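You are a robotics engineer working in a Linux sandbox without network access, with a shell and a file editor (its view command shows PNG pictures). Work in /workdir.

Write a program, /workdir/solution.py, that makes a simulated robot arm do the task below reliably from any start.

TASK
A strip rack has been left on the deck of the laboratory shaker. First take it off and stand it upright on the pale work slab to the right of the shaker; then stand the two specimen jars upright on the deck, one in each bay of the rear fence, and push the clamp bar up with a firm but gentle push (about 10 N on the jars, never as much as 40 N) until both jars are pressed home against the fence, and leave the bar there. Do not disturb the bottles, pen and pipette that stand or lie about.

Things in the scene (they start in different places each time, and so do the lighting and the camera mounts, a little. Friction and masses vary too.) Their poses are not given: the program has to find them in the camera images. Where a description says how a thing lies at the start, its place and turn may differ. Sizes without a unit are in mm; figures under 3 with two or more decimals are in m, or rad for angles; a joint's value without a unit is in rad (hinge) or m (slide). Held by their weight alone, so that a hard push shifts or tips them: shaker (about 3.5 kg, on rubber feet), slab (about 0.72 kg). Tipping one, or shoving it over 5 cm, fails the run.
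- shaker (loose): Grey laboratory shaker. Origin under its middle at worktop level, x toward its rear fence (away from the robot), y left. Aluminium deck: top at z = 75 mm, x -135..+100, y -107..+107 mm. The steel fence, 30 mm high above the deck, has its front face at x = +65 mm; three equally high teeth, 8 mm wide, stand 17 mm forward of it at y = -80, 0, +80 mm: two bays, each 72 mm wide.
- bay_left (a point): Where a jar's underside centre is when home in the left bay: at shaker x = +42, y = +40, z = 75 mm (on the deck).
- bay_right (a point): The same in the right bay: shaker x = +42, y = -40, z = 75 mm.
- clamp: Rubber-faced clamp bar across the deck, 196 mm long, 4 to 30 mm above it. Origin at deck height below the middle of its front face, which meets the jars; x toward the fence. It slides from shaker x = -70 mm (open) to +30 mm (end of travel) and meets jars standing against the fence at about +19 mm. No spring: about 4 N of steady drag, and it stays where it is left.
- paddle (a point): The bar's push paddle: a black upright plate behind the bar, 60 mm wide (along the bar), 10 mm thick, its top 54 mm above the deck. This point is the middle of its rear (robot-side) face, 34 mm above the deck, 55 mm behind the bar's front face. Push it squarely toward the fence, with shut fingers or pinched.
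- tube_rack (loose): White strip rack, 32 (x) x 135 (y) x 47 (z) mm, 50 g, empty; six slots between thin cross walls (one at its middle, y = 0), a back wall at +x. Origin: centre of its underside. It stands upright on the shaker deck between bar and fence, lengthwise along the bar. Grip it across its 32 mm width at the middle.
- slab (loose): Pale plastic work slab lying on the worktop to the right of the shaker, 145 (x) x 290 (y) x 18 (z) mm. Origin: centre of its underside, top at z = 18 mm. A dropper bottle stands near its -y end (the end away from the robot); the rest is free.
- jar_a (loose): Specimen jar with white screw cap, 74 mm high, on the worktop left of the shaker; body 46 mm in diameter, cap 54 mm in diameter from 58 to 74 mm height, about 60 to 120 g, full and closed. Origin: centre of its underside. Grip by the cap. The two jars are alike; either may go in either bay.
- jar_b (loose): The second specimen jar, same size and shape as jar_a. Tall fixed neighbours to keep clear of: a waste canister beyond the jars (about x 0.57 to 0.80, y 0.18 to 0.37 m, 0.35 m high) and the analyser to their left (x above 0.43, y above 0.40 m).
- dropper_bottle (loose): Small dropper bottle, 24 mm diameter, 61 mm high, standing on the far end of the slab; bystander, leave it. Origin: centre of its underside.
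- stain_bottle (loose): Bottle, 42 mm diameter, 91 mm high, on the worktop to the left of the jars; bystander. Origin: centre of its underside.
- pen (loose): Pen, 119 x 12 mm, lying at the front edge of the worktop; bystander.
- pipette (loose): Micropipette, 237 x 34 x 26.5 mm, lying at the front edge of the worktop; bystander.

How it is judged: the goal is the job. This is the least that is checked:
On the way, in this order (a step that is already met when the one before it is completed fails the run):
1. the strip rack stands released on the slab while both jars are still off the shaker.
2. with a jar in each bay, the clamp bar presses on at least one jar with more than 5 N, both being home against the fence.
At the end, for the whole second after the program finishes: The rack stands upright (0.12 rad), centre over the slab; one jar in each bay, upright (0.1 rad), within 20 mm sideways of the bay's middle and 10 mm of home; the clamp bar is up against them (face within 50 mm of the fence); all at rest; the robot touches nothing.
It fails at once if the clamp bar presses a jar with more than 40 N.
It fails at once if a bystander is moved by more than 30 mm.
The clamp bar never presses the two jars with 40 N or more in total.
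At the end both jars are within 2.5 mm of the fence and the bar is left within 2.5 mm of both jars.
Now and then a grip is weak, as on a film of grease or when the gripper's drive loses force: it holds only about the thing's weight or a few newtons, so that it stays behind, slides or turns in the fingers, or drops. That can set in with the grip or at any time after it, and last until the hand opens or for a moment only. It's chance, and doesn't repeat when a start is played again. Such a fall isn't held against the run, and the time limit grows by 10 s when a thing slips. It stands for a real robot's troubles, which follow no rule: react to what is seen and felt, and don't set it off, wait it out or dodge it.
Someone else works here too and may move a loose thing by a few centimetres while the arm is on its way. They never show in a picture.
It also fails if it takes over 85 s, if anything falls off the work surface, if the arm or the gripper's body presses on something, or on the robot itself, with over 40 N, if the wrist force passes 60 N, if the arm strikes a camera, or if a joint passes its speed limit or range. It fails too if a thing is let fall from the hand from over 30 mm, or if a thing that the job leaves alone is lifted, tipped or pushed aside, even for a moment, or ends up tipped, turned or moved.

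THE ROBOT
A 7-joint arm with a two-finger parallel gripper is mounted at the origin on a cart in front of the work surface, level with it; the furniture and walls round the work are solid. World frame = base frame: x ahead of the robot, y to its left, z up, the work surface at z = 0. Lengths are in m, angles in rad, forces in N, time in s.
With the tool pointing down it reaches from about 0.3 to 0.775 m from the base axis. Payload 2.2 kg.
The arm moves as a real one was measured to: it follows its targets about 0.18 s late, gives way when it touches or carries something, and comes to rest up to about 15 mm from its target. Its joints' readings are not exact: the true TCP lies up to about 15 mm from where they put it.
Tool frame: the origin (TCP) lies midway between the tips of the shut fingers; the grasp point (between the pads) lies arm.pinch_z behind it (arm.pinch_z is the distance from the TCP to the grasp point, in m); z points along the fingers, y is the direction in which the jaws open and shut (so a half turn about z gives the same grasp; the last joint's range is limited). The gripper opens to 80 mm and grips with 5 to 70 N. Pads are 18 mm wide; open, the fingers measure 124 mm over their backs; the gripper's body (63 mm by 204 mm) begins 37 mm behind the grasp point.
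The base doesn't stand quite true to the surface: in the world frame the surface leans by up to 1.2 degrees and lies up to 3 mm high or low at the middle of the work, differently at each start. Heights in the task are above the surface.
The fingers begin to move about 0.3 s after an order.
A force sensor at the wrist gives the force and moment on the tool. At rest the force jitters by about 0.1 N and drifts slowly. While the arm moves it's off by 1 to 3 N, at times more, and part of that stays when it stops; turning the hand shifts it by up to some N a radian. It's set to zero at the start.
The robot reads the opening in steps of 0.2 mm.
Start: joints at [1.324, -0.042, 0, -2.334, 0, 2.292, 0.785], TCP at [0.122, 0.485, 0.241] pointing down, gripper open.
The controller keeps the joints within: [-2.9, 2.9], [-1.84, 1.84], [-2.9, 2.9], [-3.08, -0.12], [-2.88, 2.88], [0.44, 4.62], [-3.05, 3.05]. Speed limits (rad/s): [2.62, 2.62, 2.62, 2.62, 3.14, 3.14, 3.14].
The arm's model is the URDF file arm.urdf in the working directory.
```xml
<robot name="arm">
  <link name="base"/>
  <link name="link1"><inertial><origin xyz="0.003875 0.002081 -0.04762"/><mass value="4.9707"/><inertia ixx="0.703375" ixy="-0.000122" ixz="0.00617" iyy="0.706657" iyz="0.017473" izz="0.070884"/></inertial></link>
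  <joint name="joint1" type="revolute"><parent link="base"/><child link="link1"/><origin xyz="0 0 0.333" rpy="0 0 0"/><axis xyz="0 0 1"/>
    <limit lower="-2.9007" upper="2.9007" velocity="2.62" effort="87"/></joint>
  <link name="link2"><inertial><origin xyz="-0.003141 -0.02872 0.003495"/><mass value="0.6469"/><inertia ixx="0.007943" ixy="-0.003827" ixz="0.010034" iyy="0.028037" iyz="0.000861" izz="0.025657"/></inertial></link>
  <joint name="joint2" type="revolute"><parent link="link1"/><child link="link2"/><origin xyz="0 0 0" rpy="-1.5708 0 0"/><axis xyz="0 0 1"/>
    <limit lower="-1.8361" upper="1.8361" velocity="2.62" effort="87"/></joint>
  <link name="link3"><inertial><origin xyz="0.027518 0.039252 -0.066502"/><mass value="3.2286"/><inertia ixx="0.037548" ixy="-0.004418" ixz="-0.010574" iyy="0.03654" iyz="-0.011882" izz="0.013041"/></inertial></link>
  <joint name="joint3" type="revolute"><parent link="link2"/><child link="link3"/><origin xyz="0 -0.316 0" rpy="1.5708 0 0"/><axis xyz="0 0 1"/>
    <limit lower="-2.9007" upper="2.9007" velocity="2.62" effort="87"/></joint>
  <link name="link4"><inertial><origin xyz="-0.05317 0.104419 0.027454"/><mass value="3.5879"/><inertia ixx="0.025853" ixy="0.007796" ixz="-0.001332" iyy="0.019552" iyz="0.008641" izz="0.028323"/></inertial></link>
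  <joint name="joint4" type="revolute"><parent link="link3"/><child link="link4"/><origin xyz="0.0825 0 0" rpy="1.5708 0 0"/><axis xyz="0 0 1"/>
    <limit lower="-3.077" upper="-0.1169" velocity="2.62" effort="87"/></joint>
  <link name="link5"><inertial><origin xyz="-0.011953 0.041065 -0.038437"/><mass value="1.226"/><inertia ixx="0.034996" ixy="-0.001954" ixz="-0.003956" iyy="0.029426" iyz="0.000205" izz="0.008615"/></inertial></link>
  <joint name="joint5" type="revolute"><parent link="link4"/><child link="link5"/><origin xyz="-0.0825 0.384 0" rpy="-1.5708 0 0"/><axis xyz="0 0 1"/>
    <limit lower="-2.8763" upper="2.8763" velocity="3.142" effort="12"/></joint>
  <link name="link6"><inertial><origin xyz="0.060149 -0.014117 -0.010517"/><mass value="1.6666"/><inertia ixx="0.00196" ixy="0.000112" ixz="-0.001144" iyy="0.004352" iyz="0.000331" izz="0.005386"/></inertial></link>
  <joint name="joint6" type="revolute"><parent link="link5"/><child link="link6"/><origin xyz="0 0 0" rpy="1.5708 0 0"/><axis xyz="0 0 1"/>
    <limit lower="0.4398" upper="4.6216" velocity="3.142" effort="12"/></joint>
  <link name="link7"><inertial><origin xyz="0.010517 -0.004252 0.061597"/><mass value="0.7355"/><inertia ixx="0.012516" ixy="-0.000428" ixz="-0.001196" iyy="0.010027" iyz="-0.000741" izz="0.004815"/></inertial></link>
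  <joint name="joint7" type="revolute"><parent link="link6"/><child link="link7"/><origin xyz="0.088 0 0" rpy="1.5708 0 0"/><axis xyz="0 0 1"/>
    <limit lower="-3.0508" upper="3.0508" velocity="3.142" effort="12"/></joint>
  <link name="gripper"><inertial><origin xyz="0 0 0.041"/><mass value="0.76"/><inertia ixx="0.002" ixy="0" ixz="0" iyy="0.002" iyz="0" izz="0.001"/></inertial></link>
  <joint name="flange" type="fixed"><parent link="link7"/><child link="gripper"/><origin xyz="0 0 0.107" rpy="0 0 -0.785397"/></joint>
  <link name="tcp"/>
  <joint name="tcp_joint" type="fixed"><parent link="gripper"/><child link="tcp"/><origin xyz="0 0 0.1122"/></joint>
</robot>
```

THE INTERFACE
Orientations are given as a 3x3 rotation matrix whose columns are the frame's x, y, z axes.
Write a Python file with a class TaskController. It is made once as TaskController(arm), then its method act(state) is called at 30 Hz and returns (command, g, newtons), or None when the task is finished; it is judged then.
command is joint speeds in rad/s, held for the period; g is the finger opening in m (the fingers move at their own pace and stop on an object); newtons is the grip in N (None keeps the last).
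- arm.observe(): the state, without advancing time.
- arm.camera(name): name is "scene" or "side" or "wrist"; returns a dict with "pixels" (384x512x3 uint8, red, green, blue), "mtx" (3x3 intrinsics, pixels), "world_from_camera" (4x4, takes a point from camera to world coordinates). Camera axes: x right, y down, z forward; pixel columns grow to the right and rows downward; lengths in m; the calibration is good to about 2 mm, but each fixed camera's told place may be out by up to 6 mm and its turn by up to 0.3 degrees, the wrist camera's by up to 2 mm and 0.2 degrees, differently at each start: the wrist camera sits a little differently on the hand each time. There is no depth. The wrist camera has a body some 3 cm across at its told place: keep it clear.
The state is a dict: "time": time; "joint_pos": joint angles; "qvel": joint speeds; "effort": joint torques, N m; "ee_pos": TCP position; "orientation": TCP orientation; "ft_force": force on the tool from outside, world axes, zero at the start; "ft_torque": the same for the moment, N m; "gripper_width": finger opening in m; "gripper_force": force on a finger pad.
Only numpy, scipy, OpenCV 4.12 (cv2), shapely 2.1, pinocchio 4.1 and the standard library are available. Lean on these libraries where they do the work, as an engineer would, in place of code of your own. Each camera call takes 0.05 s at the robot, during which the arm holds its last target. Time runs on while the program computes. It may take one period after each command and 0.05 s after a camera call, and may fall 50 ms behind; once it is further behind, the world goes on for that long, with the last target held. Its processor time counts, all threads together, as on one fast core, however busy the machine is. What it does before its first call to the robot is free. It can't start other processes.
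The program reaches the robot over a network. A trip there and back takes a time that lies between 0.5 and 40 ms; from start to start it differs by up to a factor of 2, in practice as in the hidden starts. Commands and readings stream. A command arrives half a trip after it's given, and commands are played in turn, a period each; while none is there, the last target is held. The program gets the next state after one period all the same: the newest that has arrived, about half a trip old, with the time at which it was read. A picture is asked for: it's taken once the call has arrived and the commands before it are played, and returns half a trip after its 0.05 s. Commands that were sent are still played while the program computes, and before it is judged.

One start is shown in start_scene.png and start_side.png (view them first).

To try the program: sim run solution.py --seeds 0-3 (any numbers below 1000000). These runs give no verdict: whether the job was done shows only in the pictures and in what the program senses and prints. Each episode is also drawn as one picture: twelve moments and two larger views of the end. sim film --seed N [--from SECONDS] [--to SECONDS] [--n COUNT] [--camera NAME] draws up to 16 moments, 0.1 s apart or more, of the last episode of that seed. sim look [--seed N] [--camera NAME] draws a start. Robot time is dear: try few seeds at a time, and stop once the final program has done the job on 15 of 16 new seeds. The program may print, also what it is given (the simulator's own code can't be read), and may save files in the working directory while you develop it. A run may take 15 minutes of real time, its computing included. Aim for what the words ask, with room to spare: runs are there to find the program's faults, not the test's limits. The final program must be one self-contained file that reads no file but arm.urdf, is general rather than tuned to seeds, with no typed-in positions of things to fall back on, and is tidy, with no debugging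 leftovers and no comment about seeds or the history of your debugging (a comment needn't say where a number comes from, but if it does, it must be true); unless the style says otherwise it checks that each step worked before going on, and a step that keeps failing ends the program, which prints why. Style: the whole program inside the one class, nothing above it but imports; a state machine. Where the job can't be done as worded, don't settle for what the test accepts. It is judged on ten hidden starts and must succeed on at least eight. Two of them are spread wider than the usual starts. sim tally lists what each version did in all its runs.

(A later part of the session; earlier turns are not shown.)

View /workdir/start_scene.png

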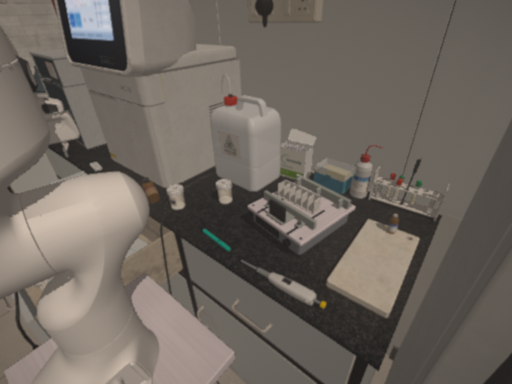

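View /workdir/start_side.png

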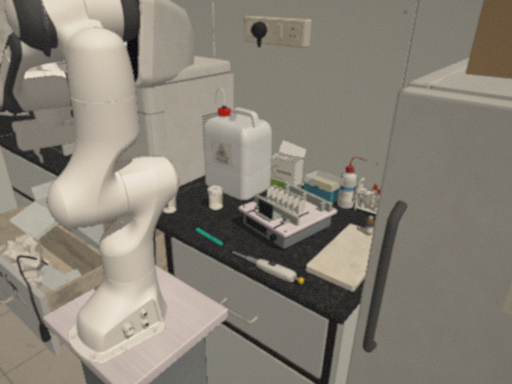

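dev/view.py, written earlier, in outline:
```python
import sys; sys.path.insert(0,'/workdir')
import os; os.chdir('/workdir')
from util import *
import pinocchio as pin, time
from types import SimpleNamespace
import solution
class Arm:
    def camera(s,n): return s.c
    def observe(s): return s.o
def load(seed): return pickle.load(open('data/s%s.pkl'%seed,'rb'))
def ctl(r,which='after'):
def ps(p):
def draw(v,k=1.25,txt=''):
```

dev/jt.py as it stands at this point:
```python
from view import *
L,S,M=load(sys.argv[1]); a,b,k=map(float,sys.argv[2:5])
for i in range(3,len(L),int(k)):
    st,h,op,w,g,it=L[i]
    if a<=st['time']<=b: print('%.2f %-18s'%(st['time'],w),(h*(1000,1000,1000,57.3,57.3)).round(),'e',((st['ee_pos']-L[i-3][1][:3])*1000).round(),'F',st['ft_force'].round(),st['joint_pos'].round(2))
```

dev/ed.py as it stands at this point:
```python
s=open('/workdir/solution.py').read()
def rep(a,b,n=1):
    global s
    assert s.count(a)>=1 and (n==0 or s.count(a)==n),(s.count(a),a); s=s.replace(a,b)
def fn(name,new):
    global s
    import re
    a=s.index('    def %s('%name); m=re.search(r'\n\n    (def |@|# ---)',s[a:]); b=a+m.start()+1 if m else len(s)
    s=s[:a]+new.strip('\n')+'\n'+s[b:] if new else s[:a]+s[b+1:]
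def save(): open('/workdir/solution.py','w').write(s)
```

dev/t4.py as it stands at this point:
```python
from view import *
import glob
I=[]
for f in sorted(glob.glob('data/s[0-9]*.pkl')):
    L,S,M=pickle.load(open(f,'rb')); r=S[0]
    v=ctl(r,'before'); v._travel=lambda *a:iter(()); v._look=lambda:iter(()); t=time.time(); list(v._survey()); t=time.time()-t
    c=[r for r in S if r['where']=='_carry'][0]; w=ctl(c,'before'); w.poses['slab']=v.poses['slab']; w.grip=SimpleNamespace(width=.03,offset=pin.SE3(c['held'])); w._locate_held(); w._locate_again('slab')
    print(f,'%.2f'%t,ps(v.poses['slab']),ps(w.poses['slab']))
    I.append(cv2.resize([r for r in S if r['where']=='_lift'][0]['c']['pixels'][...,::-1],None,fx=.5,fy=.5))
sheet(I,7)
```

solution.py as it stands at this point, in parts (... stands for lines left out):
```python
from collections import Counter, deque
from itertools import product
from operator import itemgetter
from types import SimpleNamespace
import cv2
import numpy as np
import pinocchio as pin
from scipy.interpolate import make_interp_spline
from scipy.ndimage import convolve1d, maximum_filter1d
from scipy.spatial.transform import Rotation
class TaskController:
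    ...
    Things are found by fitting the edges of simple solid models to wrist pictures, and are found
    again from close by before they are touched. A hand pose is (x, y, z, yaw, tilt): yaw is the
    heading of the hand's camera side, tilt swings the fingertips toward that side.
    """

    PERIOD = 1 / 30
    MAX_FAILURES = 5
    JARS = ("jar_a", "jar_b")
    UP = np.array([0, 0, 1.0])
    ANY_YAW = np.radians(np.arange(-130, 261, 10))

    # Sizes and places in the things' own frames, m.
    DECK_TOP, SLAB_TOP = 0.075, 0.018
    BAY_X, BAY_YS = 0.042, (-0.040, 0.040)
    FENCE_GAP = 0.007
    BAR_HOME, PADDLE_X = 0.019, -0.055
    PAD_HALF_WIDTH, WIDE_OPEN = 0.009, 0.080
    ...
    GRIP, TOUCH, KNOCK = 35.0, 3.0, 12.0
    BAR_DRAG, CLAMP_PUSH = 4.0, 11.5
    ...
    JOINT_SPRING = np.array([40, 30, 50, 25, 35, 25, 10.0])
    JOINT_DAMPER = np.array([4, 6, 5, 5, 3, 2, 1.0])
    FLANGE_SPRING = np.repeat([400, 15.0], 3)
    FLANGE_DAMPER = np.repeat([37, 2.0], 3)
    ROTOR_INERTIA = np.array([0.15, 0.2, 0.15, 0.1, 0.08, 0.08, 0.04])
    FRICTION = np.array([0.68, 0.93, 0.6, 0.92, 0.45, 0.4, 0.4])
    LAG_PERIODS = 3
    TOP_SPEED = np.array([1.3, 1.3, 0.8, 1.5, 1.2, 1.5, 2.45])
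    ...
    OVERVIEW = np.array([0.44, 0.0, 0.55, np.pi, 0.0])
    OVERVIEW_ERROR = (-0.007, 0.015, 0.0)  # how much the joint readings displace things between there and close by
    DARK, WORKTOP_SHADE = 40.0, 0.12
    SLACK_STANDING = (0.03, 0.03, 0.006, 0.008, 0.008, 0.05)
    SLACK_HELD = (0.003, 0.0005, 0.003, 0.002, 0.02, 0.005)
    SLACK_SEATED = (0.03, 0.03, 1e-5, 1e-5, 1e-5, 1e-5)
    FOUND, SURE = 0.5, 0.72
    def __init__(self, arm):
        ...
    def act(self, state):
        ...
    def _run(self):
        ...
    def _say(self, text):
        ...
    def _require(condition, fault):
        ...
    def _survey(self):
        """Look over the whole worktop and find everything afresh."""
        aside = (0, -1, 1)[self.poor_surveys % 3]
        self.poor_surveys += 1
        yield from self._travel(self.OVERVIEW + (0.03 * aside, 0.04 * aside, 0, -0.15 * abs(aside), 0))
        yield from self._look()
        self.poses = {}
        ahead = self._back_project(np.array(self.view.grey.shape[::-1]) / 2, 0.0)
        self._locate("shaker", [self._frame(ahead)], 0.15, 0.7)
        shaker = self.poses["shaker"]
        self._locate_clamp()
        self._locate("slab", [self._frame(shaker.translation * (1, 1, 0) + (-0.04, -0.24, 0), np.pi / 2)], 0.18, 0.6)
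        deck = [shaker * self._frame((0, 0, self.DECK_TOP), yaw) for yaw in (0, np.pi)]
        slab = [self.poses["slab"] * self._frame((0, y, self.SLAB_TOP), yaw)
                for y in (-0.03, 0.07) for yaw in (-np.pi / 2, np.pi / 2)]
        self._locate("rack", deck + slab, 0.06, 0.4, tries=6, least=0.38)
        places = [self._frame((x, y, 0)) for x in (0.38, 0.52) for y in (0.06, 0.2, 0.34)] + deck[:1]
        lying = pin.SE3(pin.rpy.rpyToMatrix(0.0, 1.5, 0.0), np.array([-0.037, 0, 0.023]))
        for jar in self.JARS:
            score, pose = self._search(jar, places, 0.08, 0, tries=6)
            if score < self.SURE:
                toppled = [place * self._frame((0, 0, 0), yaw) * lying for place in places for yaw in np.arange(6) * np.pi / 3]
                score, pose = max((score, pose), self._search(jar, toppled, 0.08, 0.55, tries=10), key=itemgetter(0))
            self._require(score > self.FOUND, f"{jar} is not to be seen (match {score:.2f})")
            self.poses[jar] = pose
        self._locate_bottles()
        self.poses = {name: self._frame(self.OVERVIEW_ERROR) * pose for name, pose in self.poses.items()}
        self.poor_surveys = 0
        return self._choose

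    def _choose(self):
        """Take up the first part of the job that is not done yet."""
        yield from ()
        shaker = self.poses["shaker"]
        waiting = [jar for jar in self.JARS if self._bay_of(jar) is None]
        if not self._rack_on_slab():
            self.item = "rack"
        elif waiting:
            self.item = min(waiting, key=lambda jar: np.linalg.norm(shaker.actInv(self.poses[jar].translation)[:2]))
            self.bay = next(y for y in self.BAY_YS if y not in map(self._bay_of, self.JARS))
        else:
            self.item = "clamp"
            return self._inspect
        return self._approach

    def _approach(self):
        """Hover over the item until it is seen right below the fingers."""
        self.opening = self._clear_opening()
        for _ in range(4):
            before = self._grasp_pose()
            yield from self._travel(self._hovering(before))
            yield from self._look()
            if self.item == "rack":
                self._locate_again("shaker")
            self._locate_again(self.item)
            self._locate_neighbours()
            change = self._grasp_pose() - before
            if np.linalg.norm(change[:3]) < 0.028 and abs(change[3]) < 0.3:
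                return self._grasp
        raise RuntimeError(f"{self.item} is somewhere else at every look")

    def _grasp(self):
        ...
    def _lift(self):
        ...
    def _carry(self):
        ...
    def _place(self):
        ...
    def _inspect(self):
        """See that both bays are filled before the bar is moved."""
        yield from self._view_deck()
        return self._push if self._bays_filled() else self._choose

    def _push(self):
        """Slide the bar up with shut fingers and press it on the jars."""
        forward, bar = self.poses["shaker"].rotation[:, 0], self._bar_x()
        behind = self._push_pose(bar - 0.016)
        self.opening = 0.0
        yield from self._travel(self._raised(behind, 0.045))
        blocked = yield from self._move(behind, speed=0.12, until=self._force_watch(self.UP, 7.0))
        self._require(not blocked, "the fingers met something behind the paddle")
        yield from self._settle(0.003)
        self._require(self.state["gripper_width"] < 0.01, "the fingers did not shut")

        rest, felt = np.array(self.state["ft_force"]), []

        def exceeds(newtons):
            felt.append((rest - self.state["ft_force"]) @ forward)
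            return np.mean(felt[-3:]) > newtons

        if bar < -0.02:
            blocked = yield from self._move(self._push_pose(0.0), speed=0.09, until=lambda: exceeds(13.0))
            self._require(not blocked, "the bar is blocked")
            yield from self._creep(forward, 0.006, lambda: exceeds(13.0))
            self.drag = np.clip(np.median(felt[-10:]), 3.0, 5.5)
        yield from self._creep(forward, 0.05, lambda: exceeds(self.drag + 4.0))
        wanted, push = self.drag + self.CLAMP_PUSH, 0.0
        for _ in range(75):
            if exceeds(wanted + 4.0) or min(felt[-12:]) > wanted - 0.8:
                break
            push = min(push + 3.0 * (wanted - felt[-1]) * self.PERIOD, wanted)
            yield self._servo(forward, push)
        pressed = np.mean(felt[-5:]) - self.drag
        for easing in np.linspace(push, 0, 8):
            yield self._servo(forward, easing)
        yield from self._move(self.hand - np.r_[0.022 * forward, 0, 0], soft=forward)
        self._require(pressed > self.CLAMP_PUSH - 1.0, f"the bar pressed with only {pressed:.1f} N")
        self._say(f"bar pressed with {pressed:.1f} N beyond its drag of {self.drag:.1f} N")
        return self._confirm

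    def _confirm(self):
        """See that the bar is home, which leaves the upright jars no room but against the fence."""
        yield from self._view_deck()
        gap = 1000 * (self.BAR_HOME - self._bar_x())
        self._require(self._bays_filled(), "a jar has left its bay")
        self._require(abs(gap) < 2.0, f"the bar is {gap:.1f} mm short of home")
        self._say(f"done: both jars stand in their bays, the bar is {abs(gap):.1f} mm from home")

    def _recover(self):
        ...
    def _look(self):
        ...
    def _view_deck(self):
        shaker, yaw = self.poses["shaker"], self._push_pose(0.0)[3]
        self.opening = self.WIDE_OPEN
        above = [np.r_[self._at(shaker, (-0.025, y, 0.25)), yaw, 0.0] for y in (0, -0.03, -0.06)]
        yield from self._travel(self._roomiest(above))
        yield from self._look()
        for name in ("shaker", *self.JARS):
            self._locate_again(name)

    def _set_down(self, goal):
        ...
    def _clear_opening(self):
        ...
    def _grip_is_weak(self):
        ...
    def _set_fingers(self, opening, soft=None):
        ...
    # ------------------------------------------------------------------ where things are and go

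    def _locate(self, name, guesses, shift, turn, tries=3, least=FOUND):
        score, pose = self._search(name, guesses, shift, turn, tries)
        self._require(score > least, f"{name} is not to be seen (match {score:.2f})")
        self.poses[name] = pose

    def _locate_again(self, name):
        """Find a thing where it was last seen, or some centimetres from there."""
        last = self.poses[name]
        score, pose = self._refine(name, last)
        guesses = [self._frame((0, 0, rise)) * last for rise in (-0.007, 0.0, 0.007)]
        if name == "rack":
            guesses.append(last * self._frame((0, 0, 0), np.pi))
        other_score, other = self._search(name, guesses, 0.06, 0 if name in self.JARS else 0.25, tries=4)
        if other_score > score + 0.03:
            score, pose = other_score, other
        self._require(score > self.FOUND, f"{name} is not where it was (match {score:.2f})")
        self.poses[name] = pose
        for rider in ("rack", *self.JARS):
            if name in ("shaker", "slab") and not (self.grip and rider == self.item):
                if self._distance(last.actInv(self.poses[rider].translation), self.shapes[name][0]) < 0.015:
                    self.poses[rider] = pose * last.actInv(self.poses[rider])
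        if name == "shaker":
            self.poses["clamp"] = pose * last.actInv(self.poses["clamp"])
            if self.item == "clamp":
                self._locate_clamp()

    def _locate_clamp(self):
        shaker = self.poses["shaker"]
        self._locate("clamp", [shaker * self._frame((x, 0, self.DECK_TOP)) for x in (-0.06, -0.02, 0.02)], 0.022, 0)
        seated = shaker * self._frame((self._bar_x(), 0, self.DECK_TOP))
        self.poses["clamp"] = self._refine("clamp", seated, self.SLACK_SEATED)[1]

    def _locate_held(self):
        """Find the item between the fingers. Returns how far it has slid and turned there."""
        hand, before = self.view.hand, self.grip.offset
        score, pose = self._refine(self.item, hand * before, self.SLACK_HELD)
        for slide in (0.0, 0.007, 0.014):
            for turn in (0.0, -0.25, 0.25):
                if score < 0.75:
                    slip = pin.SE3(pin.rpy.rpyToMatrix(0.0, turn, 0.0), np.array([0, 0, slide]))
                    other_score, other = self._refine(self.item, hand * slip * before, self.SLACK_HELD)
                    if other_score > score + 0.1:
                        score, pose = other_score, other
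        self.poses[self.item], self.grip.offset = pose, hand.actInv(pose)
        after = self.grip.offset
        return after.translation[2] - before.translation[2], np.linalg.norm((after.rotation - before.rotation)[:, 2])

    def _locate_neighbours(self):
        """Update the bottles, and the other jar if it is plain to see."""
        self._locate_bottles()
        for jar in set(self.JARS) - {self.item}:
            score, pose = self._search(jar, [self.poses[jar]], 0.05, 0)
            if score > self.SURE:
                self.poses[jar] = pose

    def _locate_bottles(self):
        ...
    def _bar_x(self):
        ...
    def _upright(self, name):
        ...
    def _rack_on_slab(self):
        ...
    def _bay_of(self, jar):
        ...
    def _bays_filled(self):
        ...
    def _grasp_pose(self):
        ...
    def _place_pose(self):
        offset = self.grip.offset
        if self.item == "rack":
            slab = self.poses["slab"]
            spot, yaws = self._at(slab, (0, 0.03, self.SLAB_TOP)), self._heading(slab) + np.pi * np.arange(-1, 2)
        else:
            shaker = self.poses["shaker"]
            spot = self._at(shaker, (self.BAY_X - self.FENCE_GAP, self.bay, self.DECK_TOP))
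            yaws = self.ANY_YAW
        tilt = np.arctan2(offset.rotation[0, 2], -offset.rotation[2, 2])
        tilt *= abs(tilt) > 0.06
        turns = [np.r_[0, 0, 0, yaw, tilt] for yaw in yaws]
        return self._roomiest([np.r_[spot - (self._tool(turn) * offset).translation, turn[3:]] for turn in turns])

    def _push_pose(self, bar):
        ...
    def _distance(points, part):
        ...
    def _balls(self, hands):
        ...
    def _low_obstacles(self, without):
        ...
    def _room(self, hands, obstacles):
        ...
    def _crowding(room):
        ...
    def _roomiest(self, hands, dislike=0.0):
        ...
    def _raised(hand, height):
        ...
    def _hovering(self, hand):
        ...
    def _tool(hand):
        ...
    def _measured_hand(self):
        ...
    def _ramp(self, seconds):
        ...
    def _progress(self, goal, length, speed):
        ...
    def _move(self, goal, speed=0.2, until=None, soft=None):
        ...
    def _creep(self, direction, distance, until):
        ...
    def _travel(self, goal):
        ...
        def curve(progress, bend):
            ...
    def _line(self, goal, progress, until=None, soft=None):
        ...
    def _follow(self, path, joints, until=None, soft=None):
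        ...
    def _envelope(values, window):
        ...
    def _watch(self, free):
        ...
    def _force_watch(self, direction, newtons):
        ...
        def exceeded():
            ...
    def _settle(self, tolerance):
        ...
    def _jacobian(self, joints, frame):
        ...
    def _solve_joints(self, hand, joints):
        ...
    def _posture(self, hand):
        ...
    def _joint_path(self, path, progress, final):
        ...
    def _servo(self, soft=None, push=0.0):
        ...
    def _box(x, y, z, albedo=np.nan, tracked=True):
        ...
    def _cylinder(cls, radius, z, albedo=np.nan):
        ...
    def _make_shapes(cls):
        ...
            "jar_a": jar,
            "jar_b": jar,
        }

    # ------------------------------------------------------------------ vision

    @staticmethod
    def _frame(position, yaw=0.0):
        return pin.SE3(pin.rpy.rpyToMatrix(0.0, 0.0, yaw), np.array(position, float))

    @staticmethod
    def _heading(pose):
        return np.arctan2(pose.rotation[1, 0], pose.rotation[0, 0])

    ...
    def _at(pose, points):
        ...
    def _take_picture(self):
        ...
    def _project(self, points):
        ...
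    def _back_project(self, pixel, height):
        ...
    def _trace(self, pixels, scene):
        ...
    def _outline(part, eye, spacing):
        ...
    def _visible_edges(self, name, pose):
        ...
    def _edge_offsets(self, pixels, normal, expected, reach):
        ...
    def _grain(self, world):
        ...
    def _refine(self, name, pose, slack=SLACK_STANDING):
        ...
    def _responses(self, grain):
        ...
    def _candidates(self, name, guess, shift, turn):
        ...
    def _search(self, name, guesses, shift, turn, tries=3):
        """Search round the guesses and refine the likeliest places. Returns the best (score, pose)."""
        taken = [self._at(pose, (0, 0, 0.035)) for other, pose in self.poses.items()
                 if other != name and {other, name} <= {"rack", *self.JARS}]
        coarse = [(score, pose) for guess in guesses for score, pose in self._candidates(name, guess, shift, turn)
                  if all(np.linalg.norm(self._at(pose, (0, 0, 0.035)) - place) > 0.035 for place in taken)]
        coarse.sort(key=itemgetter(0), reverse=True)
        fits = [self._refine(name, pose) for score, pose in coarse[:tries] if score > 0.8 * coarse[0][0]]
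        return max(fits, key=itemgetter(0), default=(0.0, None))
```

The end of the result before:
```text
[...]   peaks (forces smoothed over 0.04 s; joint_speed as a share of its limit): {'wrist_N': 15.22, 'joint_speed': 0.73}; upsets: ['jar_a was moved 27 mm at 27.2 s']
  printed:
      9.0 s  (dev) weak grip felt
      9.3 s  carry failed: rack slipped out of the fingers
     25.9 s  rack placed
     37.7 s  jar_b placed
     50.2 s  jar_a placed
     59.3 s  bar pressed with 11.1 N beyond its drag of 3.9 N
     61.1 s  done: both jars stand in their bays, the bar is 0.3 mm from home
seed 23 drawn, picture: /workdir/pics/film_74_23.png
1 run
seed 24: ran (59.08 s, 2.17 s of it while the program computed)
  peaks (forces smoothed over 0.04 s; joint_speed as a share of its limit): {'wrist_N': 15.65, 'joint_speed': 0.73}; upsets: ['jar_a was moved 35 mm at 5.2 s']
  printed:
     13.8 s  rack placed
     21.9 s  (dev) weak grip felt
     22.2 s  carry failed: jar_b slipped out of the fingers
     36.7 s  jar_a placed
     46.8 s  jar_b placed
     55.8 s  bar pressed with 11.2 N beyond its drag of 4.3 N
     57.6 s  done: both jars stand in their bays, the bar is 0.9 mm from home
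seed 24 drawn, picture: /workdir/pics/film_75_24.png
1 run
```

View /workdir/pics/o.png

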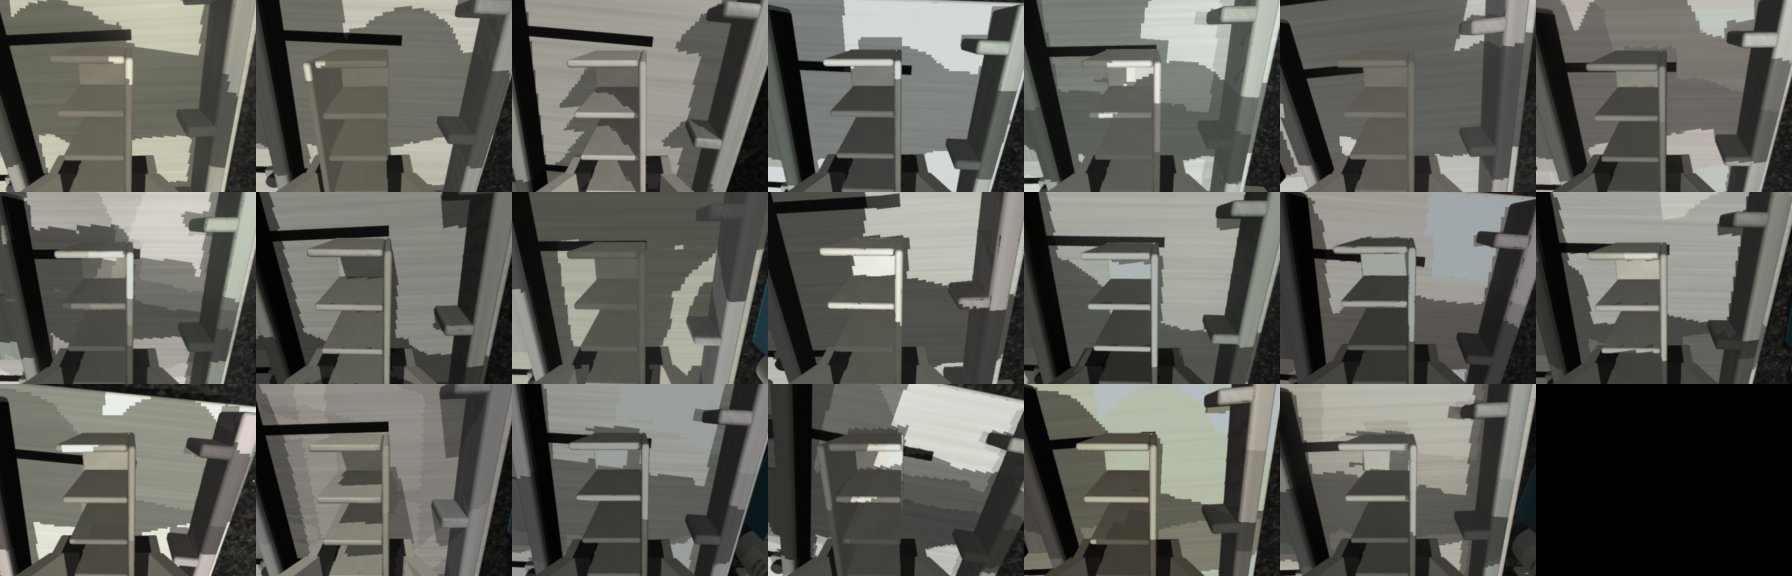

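```bash
cd /workdir/dev; cat > t5.py <<'E'
from view import *
I=[]
for s in (21,22,23,24):
    L,S,M=load(s); k=[i for i,r in enumerate(S) if r['where']=='_survey'][1]
    for i in (k,k+1,k+3 if s!=21 else k+5,k+4 if s!=21 else k+6):
        r=S[i]; v=ctl(r)
        if r['where']=='_survey': v.poses={n:v._frame(-np.array(v.OVERVIEW_ERROR))*p for n,p in v.poses.items()}
        I.append(draw(v,.95,'%d %.1f %s'%(s,r['o']['time'],r['where']))); n=r['item']
        print(s,r['where'],n,ps(v.poses[n]),'hand',ps(v.view.hand),'%.2f'%max([f[1] for f in r['fits'] if f[0]==n]))
sheet(I,4)
E
python3 t5.py; python3 jt.py 21 26.5 29.5 4
```

View /workdir/pics/o.png

```text
21 _survey jar_b [452.3  85.6  21.5] [ -0.1  86.  160.6] hand [439.1   1.2 549.3] [-179.9    0.1  179.9] 0.53
21 _approach jar_b [460.3  99.7  11. ] [  0.1  85.9 162.5] hand [384.4 121.9  79.5] [179.9   8.7 160.7] 0.51
21 _carry jar_b [ 681.2 -118.6  130. ] [-0.2 -2.4  0.2] hand [ 678.1 -117.7  191.7] [180.   42.6 180. ] 0.76
21 _place jar_b [ 672.2 -118.2   85.3] [-0.3 -0.8 -9.8] hand [ 675.2 -116.8  206.8] [180.   40.2 170. ] 0.81
22 _survey jar_b [ 612.7 -132.6  109.3] [-8.3 85.4  1.9] hand [439.4  -0.2 549.7] [180.   0. 180.] 0.64
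22 _approach jar_b [ 604.3 -118.2  107.3] [-8.1 85.2 -1.3] hand [ 667.3 -107.2  170.5] [-179.9  -30.8 -169.7] 0.74
22 _carry jar_b [ 681.9 -125.5  131.9] [  0.1  -0.7 -70.7] hand [ 679.9 -119.5  191.9] [179.9  54.6 109.9] 0.73
22 _place jar_b [ 678.2 -103.6   81.1] [ -0.1  -0.9 -70.3] hand [ 676.7 -104.5  200.3] [-179.9   53.6  110. ] 0.82
23 _survey rack [611.3 -93.1  97.2] [-0.7 -1.   2.8] hand [439.    0.4 549.4] [180.   -0.1 179.8] 0.38
23 _approach rack [ 608.5 -129.3   87.7] [   2.2    1.4 -177. ] hand [603.3 -77.4 215.1] [180.   -0.1  92.9] 0.53
23 _approach rack [ 611.9 -174.3   87.4] [-2.4 -1.9  3.6] hand [ 611.9 -171.2  206.2] [179.9  -0.   94. ] 0.83
23 _lift rack [ 608.6 -179.2  102.7] [-6.2 -2.   3.7] hand [ 610.2 -172.7  138.5] [179.9   0.   93.6] 0.66
24 _survey jar_b [355.7 223.9  -1.6] [ 0.1 -0.2 -0. ] hand [439.1   0.1 550. ] [-180.    0. -180.] 0.79
24 _approach jar_a [623.9 -42.8  80.2] [-0.1 -1.5 -7.5] hand [618.2 -39.  205. ] [180.   0. 180.] 0.93
24 _carry jar_a [640.1 -38.4 129.5] [ 0.1 -3.2 -7.5] hand [637.7 -37.1 183.3] [-180.    -0.1 -179.9] 0.83
24 _place jar_a [645.6 -43.4  80.9] [ 0.1 -3.6 -7.7] hand [641.4 -39.5 196.9] [ 180.     0.1 -180. ] 0.94
26.51 _grasp/_move       [399. 119.  38. 162.  -9.] e [ 1.  0. -1.] F [-0. -0.  0.] [ 0.46  0.28 -0.22 -2.7  -0.45  3.1  -1.34]
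26.64 _grasp/_move       [399. 119.  28. 162.  -9.] e [ 0. -0.  2.] F [-0. -1.  1.] [ 0.47  0.29 -0.22 -2.7  -0.45  3.11 -1.34]
26.77 _grasp/_move       [399. 119.  15. 162.  -9.] e [-0. -0.  2.] F [-0. -0.  0.] [ 0.48  0.33 -0.24 -2.69 -0.46  3.14 -1.33]
26.91 _grasp/_move       [399. 119.   8. 162.  -9.] e [-0.  0. -0.] F [-1.  0. -0.] [ 0.5   0.39 -0.26 -2.67 -0.47  3.18 -1.31]
27.04 _grasp/_settle     [399. 119.   7. 162.  -9.] e [2. 3. 4.] F [-0.  0.  1.] [ 0.51  0.4  -0.27 -2.67 -0.48  3.2  -1.3 ]
27.18 _grasp/_settle     [399. 119.   7. 162.  -9.] e [2. 2. 4.] F [-2.  0.  7.] [ 0.51  0.4  -0.27 -2.67 -0.48  3.2  -1.3 ]
27.31 _grasp/_settle     [399. 119.   7. 162.  -9.] e [2. 1. 4.] F [-2.  0.  7.] [ 0.51  0.4  -0.27 -2.67 -0.48  3.2  -1.3 ]
27.44 _grasp/_settle     [399. 119.   7. 162.  -9.] e [2. 1. 4.] F [-1.  0.  7.] [ 0.51  0.4  -0.27 -2.67 -0.48  3.2  -1.3 ]
27.57 _grasp/_settle     [399. 119.   7. 162.  -9.] e [2. 1. 4.] F [-2.  0.  8.] [ 0.51  0.4  -0.27 -2.67 -0.48  3.2  -1.3 ]
27.71 _grasp/_settle     [399. 119.   7. 162.  -9.] e [2. 1. 4.] F [-1.  0.  9.] [ 0.51  0.4  -0.27 -2.67 -0.48  3.2  -1.3 ]
27.84 _grasp/_set_fingers [399. 119.   7. 162.  -9.] e [2. 1. 4.] F [-2.  0.  9.] [ 0.51  0.4  -0.27 -2.67 -0.48  3.2  -1.3 ]
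27.98 _grasp/_set_fingers [399. 119.   7. 162.  -9.] e [2. 1. 4.] F [-2.  0. 10.] [ 0.51  0.4  -0.27 -2.67 -0.48  3.2  -1.3 ]
28.11 _grasp/_set_fingers [399. 119.   7. 162.  -9.] e [2. 1. 4.] F [-2.  0. 11.] [ 0.51  0.4  -0.27 -2.67 -0.48  3.2  -1.3 ]
28.24 _grasp/_set_fingers [399. 119.   7. 162.  -9.] e [2. 1. 4.] F [-2.  0. 11.] [ 0.51  0.4  -0.27 -2.67 -0.48  3.2  -1.3 ]
28.38 _recover/_move     [399. 119.   7. 162.  -9.] e [2. 1. 3.] F [-2.  0. 12.] [ 0.51  0.4  -0.27 -2.67 -0.48  3.2  -1.3 ]
28.51 _recover/_move     [399. 119.  11. 162.  -9.] e [2. 1. 3.] F [-1.  0. 14.] [ 0.51  0.4  -0.27 -2.67 -0.48  3.2  -1.3 ]
28.64 _recover/_move     [399. 119.  23. 162.  -9.] e [-1. -1. -2.] F [-1.  0. -1.] [ 0.5   0.39 -0.26 -2.67 -0.48  3.17 -1.3 ]
28.77 _recover/_move     [399. 119.  35. 162.  -9.] e [ -5.  -3. -10.] F [-1. -1. -2.] [ 0.47  0.36 -0.24 -2.68 -0.48  3.14 -1.31]
28.91 _recover/_move     [399. 119.  42. 162.  -9.] e [ -3.  -2. -10.] F [-1. -0. -1.] [ 0.45  0.32 -0.22 -2.69 -0.48  3.11 -1.32]
29.04 _recover/_set_fingers [399. 119.  42. 162.  -9.] e [-0. -1. -4.] F [ 0. -0. -1.] [ 0.45  0.29 -0.21 -2.7  -0.48  3.09 -1.33]
29.18 _recover/_set_fingers [399. 119.  42. 162.  -9.] e [-1. -1. -3.] F [-0. -0. -1.] [ 0.45  0.28 -0.21 -2.7  -0.48  3.09 -1.33]
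29.31 _recover/_set_fingers [399. 119.  42. 162.  -9.] e [-3. -1. -4.] F [-1. -0. -1.] [ 0.45  0.28 -0.21 -2.7  -0.47  3.09 -1.33]
29.44 _recover/_set_fingers [399. 119.  42. 162.  -9.] e [-3. -1. -3.] F [ 0. -0.  0.] [ 0.45  0.28 -0.21 -2.7  -0.47  3.09 -1.33]
```

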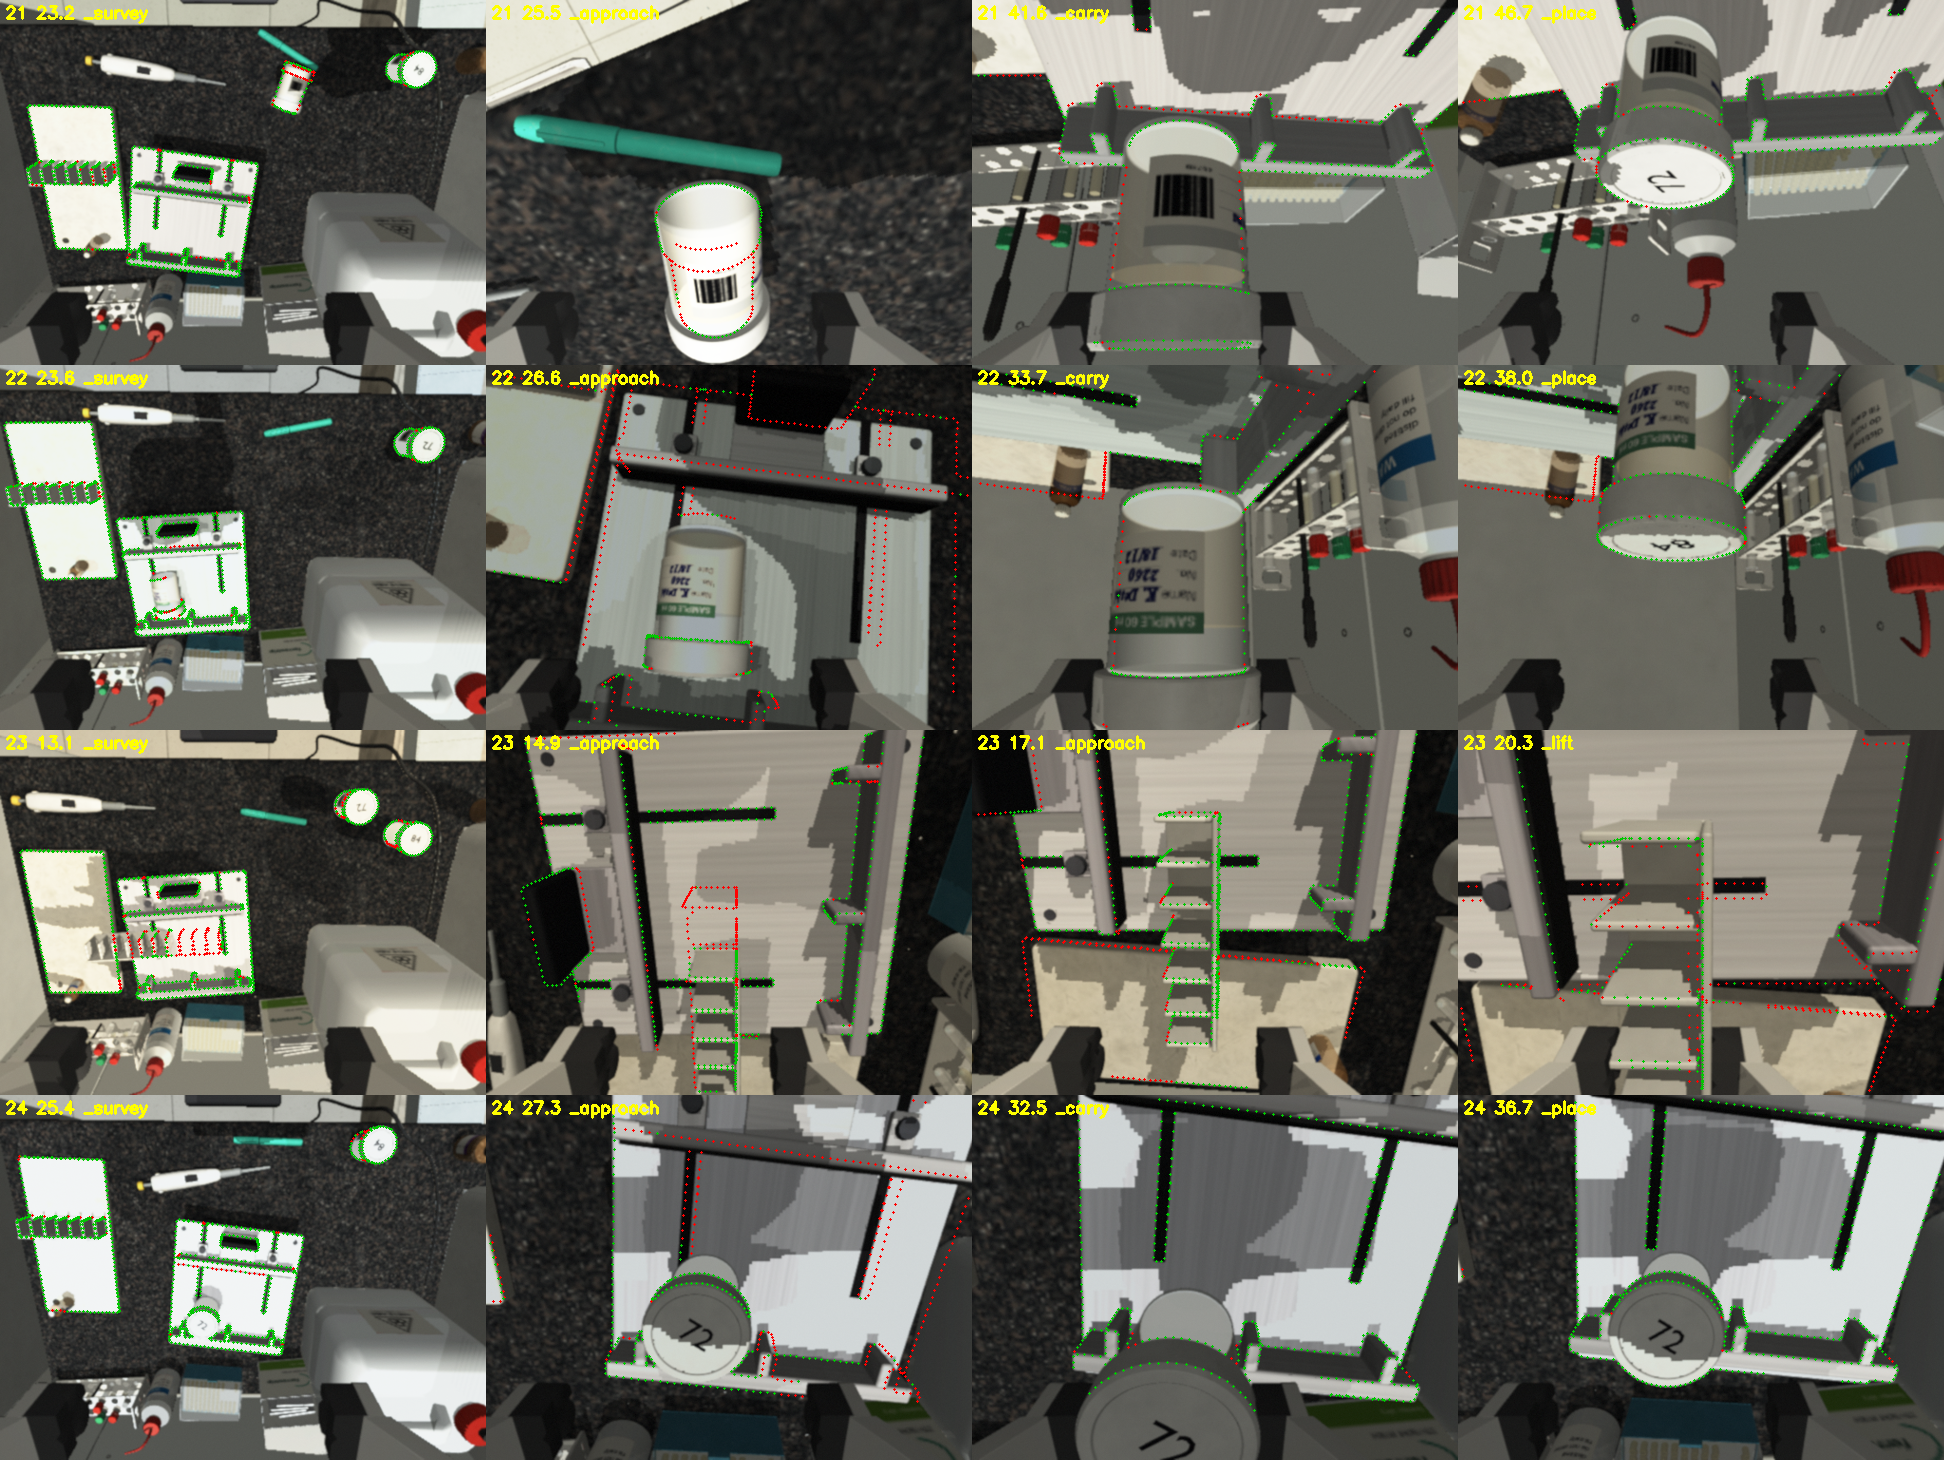

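```bash
cd /workdir/dev; python3 - <<'E'
import ed
from ed import *
a=ed.s.index("        deck = [shaker * self._frame"); b=ed.s.index("        self._locate_bottles()\n        self.poses =")
ed.s=ed.s[:a]+'''        self._locate_rack()
        for jar in self.JARS:
            self._locate_jar(jar)
'''+ed.s[b:]
fn('_locate','''
    def _accept(self, name, fits, least=FOUND):
        """Take the best of some (score, pose) fits as a thing's pose."""
        score, pose = max(fits, key=itemgetter(0))
        self._require(score > least, f"{name} is not to be seen (match {score:.2f})")
        self.poses[name] = pose

    def _locate_rack(self):
        """Seek the rack on deck and slab, then where it may have fallen on the way between them.

        Its walls are barely a pixel wide from afar, so a poor match is left for the close look to judge.
        """
        shaker, slab = self.poses["shaker"], self.poses["slab"]

        def search(places):
            guesses = [place * self._frame((0, 0, 0), yaw) for place in places for yaw in (0, np.pi)]
            return self._search("rack", guesses, 0.06, 0.4, tries=len(guesses))

        fits = [search([shaker * self._frame((0, 0, self.DECK_TOP)),
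                        *(slab * self._frame((0, y, self.SLAB_TOP), np.pi / 2) for y in (-0.03, 0.07))])]
        if fits[0][0] < 0.6:
            fallen = ((-0.1, self.DECK_TOP, 0), (-0.19, 0, 0), (-0.16, 0.05, 0.45), (-0.15, 0.05, 0.75), (-0.13, 0.06, 1.05))
            fits.append(search([shaker * self._frame((0, y, z), roll=roll) for y, z, roll in fallen]))
        self._accept("rack", fits, least=0.38)

    def _locate_jar(self, jar):
        """Seek a jar on the left half of the worktop and on the deck, standing or else lying."""
        places = [self._frame((x, y, 0)) for x in (0.38, 0.52) for y in (0.06, 0.2, 0.34)]
        places += [self.poses["shaker"] * self._frame((-0.02, y, self.DECK_TOP)) for y in (-0.04, 0.04)]
        fits = [self._search(jar, places, 0.08, 0, tries=6)]
        if fits[0][0] < self.SURE:
            lying = self._frame((0, 0.037, 0.023), roll=1.5)
            guesses = [place * self._frame((0, 0, 0), yaw) * lying for place in places for yaw in np.arange(6) * np.pi / 3]
            score, pose = self._search(jar, guesses, 0.08, 0.55, tries=10)
            if score > fits[0][0] + 0.05:
                fits += [(score, pose), self._refine(jar, self._end_for_end(jar, pose))]
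        self._accept(jar, fits)

    def _end_for_end(self, name, pose):
        """The pose turned half round, which looks much the same for the rack or a lying jar."""
        if name == "rack":
            return pose * self._frame((0, 0, 0), np.pi)
        middle = self._at(pose, (0, 0, 0.037))
        return self._frame(middle, np.pi) * self._frame(-middle) * pose
''')
rep('self._locate("shaker", [self._frame(ahead)], 0.15, 0.7)','self._accept("shaker", [self._search("shaker", [self._frame(ahead)], 0.15, 0.7)])')
rep('''        shaker = self.poses["shaker"]
        self._locate_clamp()
        self._locate("slab", [self._frame(shaker.translation * (1, 1, 0) + (-0.04, -0.24, 0), np.pi / 2)], 0.18, 0.6)
''','''        self._locate_clamp()
        to_the_right = self.poses["shaker"].translation * (1, 1, 0) + (-0.04, -0.24, 0)
        self._accept("slab", [self._search("slab", [self._frame(to_the_right, np.pi / 2)], 0.18, 0.6)])
''')
rep('''        self._locate("clamp", [shaker * self._frame((x, 0, self.DECK_TOP)) for x in (-0.06, -0.02, 0.02)], 0.022, 0)
''','''        guesses = [shaker * self._frame((x, 0, self.DECK_TOP)) for x in (-0.06, -0.02, 0.02)]
        self._accept("clamp", [self._search("clamp", guesses, 0.022, 0)])
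''')
rep('''    def _frame(position, yaw=0.0):
        return pin.SE3(pin.rpy.rpyToMatrix(0.0, 0.0, yaw)''','''    def _frame(position, yaw=0.0, pitch=0.0, roll=0.0):
        return pin.SE3(pin.rpy.rpyToMatrix(roll, pitch, yaw)''')
rep("pin.SE3(pin.rpy.rpyToMatrix(0.0, turn, 0.0), np.array([0, 0, slide]))","self._frame((0, 0, slide), pitch=turn)")
fn('_locate_again','''
    def _locate_again(self, name):
        """Find a thing where it was last seen, or some centimetres from there. What stands on it moves along."""
        last = self.poses[name]
        standing_jar = name in self.JARS and self._upright(name)
        if standing_jar:
            last = self._frame(last.translation)
        guesses = [self._frame((0, 0, rise)) * last for rise in (-0.007, 0.0, 0.007)]
        if name in self.ITEMS and not standing_jar:
            guesses.append(self._end_for_end(name, last))
        score, unmoved = self._refine(name, last)
        moved = self._search(name, guesses, 0.06, 0 if standing_jar else 0.25, tries=5)
        self._accept(name, [(score + 0.02, unmoved), moved])
        if name not in self.ITEMS:
            for rider in {"clamp", *self.ITEMS} - {self.item if self.grip else None}:
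                riding = last.actInv(self.poses[rider])
                if self._distance(riding.translation, self.shapes[name][0]) < 0.025:
                    self.poses[rider] = self.poses[name] * riding
''')
rep('''    JARS = ("jar_a", "jar_b")\n''','''    JARS = ("jar_a", "jar_b")\n    ITEMS = ("rack", *JARS)\n''')
rep('{other, name} <= {"rack", *self.JARS}','{other, name} <= set(self.ITEMS)')
rep('''        for name in ("shaker", *self.JARS):
            self._locate_again(name)
''','''        self._locate_again("shaker")
        self._locate_clamp()
        for jar in self.JARS:
            self._locate_again(jar)
''')
rep('''        self._require(pressed > self.CLAMP_PUSH - 1.0,''','''        self.poses["clamp"] = self.poses["shaker"] * self._frame((self.BAR_HOME, 0, self.DECK_TOP))
        self._require(pressed > self.CLAMP_PUSH - 1.0,''')
rep("4.0, 11.5","4.0, 11.8")
rep("abs(tilt) > 0.06","abs(tilt) > 0.09")
save()
E
cat > t6.py <<'E'
from view import *
import glob
I=[]
for f in sorted(glob.glob('data/s[0-9]*.pkl')):
    L,S,M=pickle.load(open(f,'rb')); B=[]
    for i,r in enumerate(S):
        v=ctl(r,'before'); v._travel=lambda *a:iter(()); v._look=lambda:iter(()); v._roomiest=lambda *a:None; t=time.time()
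        try:
            if r['where']=='_survey':
                list(v._survey())
                for n in v.ITEMS:
                    d=min(np.linalg.norm(v.poses[n].translation-r['after'][m][:3,3]) for m in r['after'] if m[:3]==n[:3])
                    if d>.027 or not v._upright(n): print(f,i,n,'differs',round(d,3),ps(v.poses[n]),'%.1f s'%(time.time()-t))
            elif r['where']=='_view_deck':
                after=any(m[1].startswith('bar pr') and m[0]<r['o']['time'] for m in M)
                if after: v.poses['clamp']=v.poses['shaker']*v._frame((.019,0,.075))
                list(v._view_deck())
                if after: B.append('bar %.1f'%(1000*v._bar_x()))
                assert v._bays_filled()
            elif r['where'] in('_approach','_place'):
                n=r['item']; v._locate_again(n); d=np.linalg.norm(v.poses[n].translation-r['after'][n][:3,3])
                if d>.005: print(f,i,r['where'],n,'differs',round(d,3),ps(v.poses[n]))
                if r['where']=='_approach': v._locate_bottles()
        except RuntimeError as e: print(f,i,e)
        if v.bottles: B.append((i,[b[:2].round(2).tolist() for b in v.bottles]))
    print(f,B)
    im=cv2.resize(S[0]['c']['pixels'][30:150,392:,::-1],None,fx=2,fy=2); cv2.putText(im,f[5:-4],(5,20),0,.7,(0,255,255),2); I.append(im)
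sheet(I,8)
E
python3 t6.py
```

View /workdir/pics/o.png

```text
data/s1.pkl 8 _place jar_a differs 0.007 [611.2  -3.6  80.8] [-0.2 -0.1  0. ]
data/s1.pkl 12 _place jar_b differs 0.007 [598.   76.4  81.9] [-0.2 -0.2  0. ]
data/s1.pkl [(0, [[0.38, 0.39]]), 'bar 19.2', (15, [[0.37, 0.39]]), 'bar 19.3', 'bar 19.3']
data/s10.pkl [(0, [[0.39, 0.4]]), (7, [[0.38, 0.4]]), (12, [[0.35, 0.39]]), 'bar 19.8']
data/s11.pkl 1 _approach rack differs 0.042 [ 610.2 -105.9   80.6] [  0.5   1.6 176.1]
data/s11.pkl [(0, [[0.39, 0.39]]), 'bar 19.7']
data/s12.pkl [(2, [[0.4, 0.41]]), 'bar 19.5']
data/s13.pkl [(0, [[0.37, 0.4]]), (2, [[0.37, 0.4]]), (4, [[0.37, 0.4]]), (14, [[0.37, 0.37], [0.34, 0.44]]), (15, [[0.38, 0.37]]), 'bar 19.6']
data/s14.pkl ['bar 19.5']
data/s15.pkl ['bar 19.6']
data/s16.pkl ['bar 19.9']
data/s2.pkl [(0, [[0.4, 0.4]]), 'bar 19.4']
data/s20.pkl 14 _place jar_b differs 0.006 [681.9  27.2  88.4] [-0.1 -0.  -0. ]
data/s20.pkl [(10, [[0.35, 0.42]]), 'bar 19.6']
data/s21.pkl 7 jar_b differs 0.073 [375.6 122.5  23.6] [86.  -0.  73.2] 0.5 s
data/s21.pkl 8 _approach jar_b differs 0.09 [376.4 126.1  28.5] [  0.5  85.7 -14.7]
data/s21.pkl 9 jar_b differs 0.002 [355.6 123.8  21.9] [86.  -0.  72.5] 0.4 s
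data/s21.pkl [(0, [[0.38, 0.39]]), (7, [[0.38, 0.39]]), (9, [[0.38, 0.39]]), (14, [[0.37, 0.41]]), 'bar 19.4']
data/s22.pkl 7 jar_b differs 0.001 [ 605.2 -118.6  110.1] [ 85.8   0.9 101.6] 0.4 s
data/s22.pkl ['bar 19.3']
data/s23.pkl 3 rack differs 0.085 [ 605.9 -163.1  104. ] [-0.5 -1.1  3.4] 0.3 s
data/s23.pkl 4 _approach rack differs 0.007 [ 610.3 -124.7   92.1] [-0.7 -1.1  3.5]
data/s23.pkl 5 _approach rack differs 0.005 [ 609.4 -175.1   86.6] [   2.7    1.  -177. ]
data/s23.pkl [(0, [[0.4, 0.4], [0.77, -0.33]]), (3, [[0.4, 0.4], [0.77, -0.33]]), (6, [[0.73, -0.3], [0.76, -0.33]]), 'bar 19.3']
data/s24.pkl [(0, [[0.36, 0.4]]), (8, [[0.36, 0.4]]), 'bar 19.9']
data/s3.pkl 1 rack is not to be seen (match 0.47)
data/s3.pkl 16 rack differs 0.028 [ 571.8 -304.9   33. ] [-0.2 -0.9  1.6] 0.2 s
data/s3.pkl [(0, [[0.35, 0.4], [0.37, 0.37]]), 'bar 19.3', (16, [[0.35, 0.4], [0.37, 0.37]]), 'bar 19.1', 'bar 19.2']
data/s38.pkl [(0, [[0.37, 0.4]]), 'bar 19.7']
data/s4.pkl 11 _place jar_a differs 0.007 [ 617.6 -104.3   83. ] [-0.1 -0.2  0. ]
data/s4.pkl 16 _place jar_b differs 0.005 [632.8 -23.4  82. ] [-0.1 -0.1 -0. ]
data/s4.pkl [(13, [[0.4, 0.42]]), 'bar 19.3', 'bar 19.2', 'bar 19.2', 'bar 19.1', 'bar 19.4', 'bar 19.2', 'bar 19.3']
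data/s40.pkl [(0, [[0.37, 0.4]]), 'bar 19.6']
data/s5.pkl ['bar 19.7']
data/s52.pkl 13 _place jar_b differs 0.005 [678.5  46.3  79.8] [-0.  -0.2  0. ]
data/s52.pkl [(0, [[0.37, 0.4]]), (5, [[0.37, 0.4]]), (10, [[0.37, 0.43]]), 'bar 19.5']
data/s6.pkl [(0, [[0.4, 0.39]]), (9, [[0.39, 0.4]]), (14, [[0.39, 0.39], [0.41, 0.39]]), 'bar 19.2']
data/s7.pkl ['bar 19.4']
data/s8.pkl 11 _place jar_b differs 0.005 [622.   -3.5  81.7] [-0.2 -0.2 -0. ]
data/s8.pkl [(0, [[0.37, 0.39]]), (7, [[0.37, 0.39]]), (12, [[0.35, 0.38]]), (18, [[0.37, 0.39]]), 'bar 19.0']
data/s9.pkl [(0, [[0.36, 0.39]]), 'bar 19.5']
```

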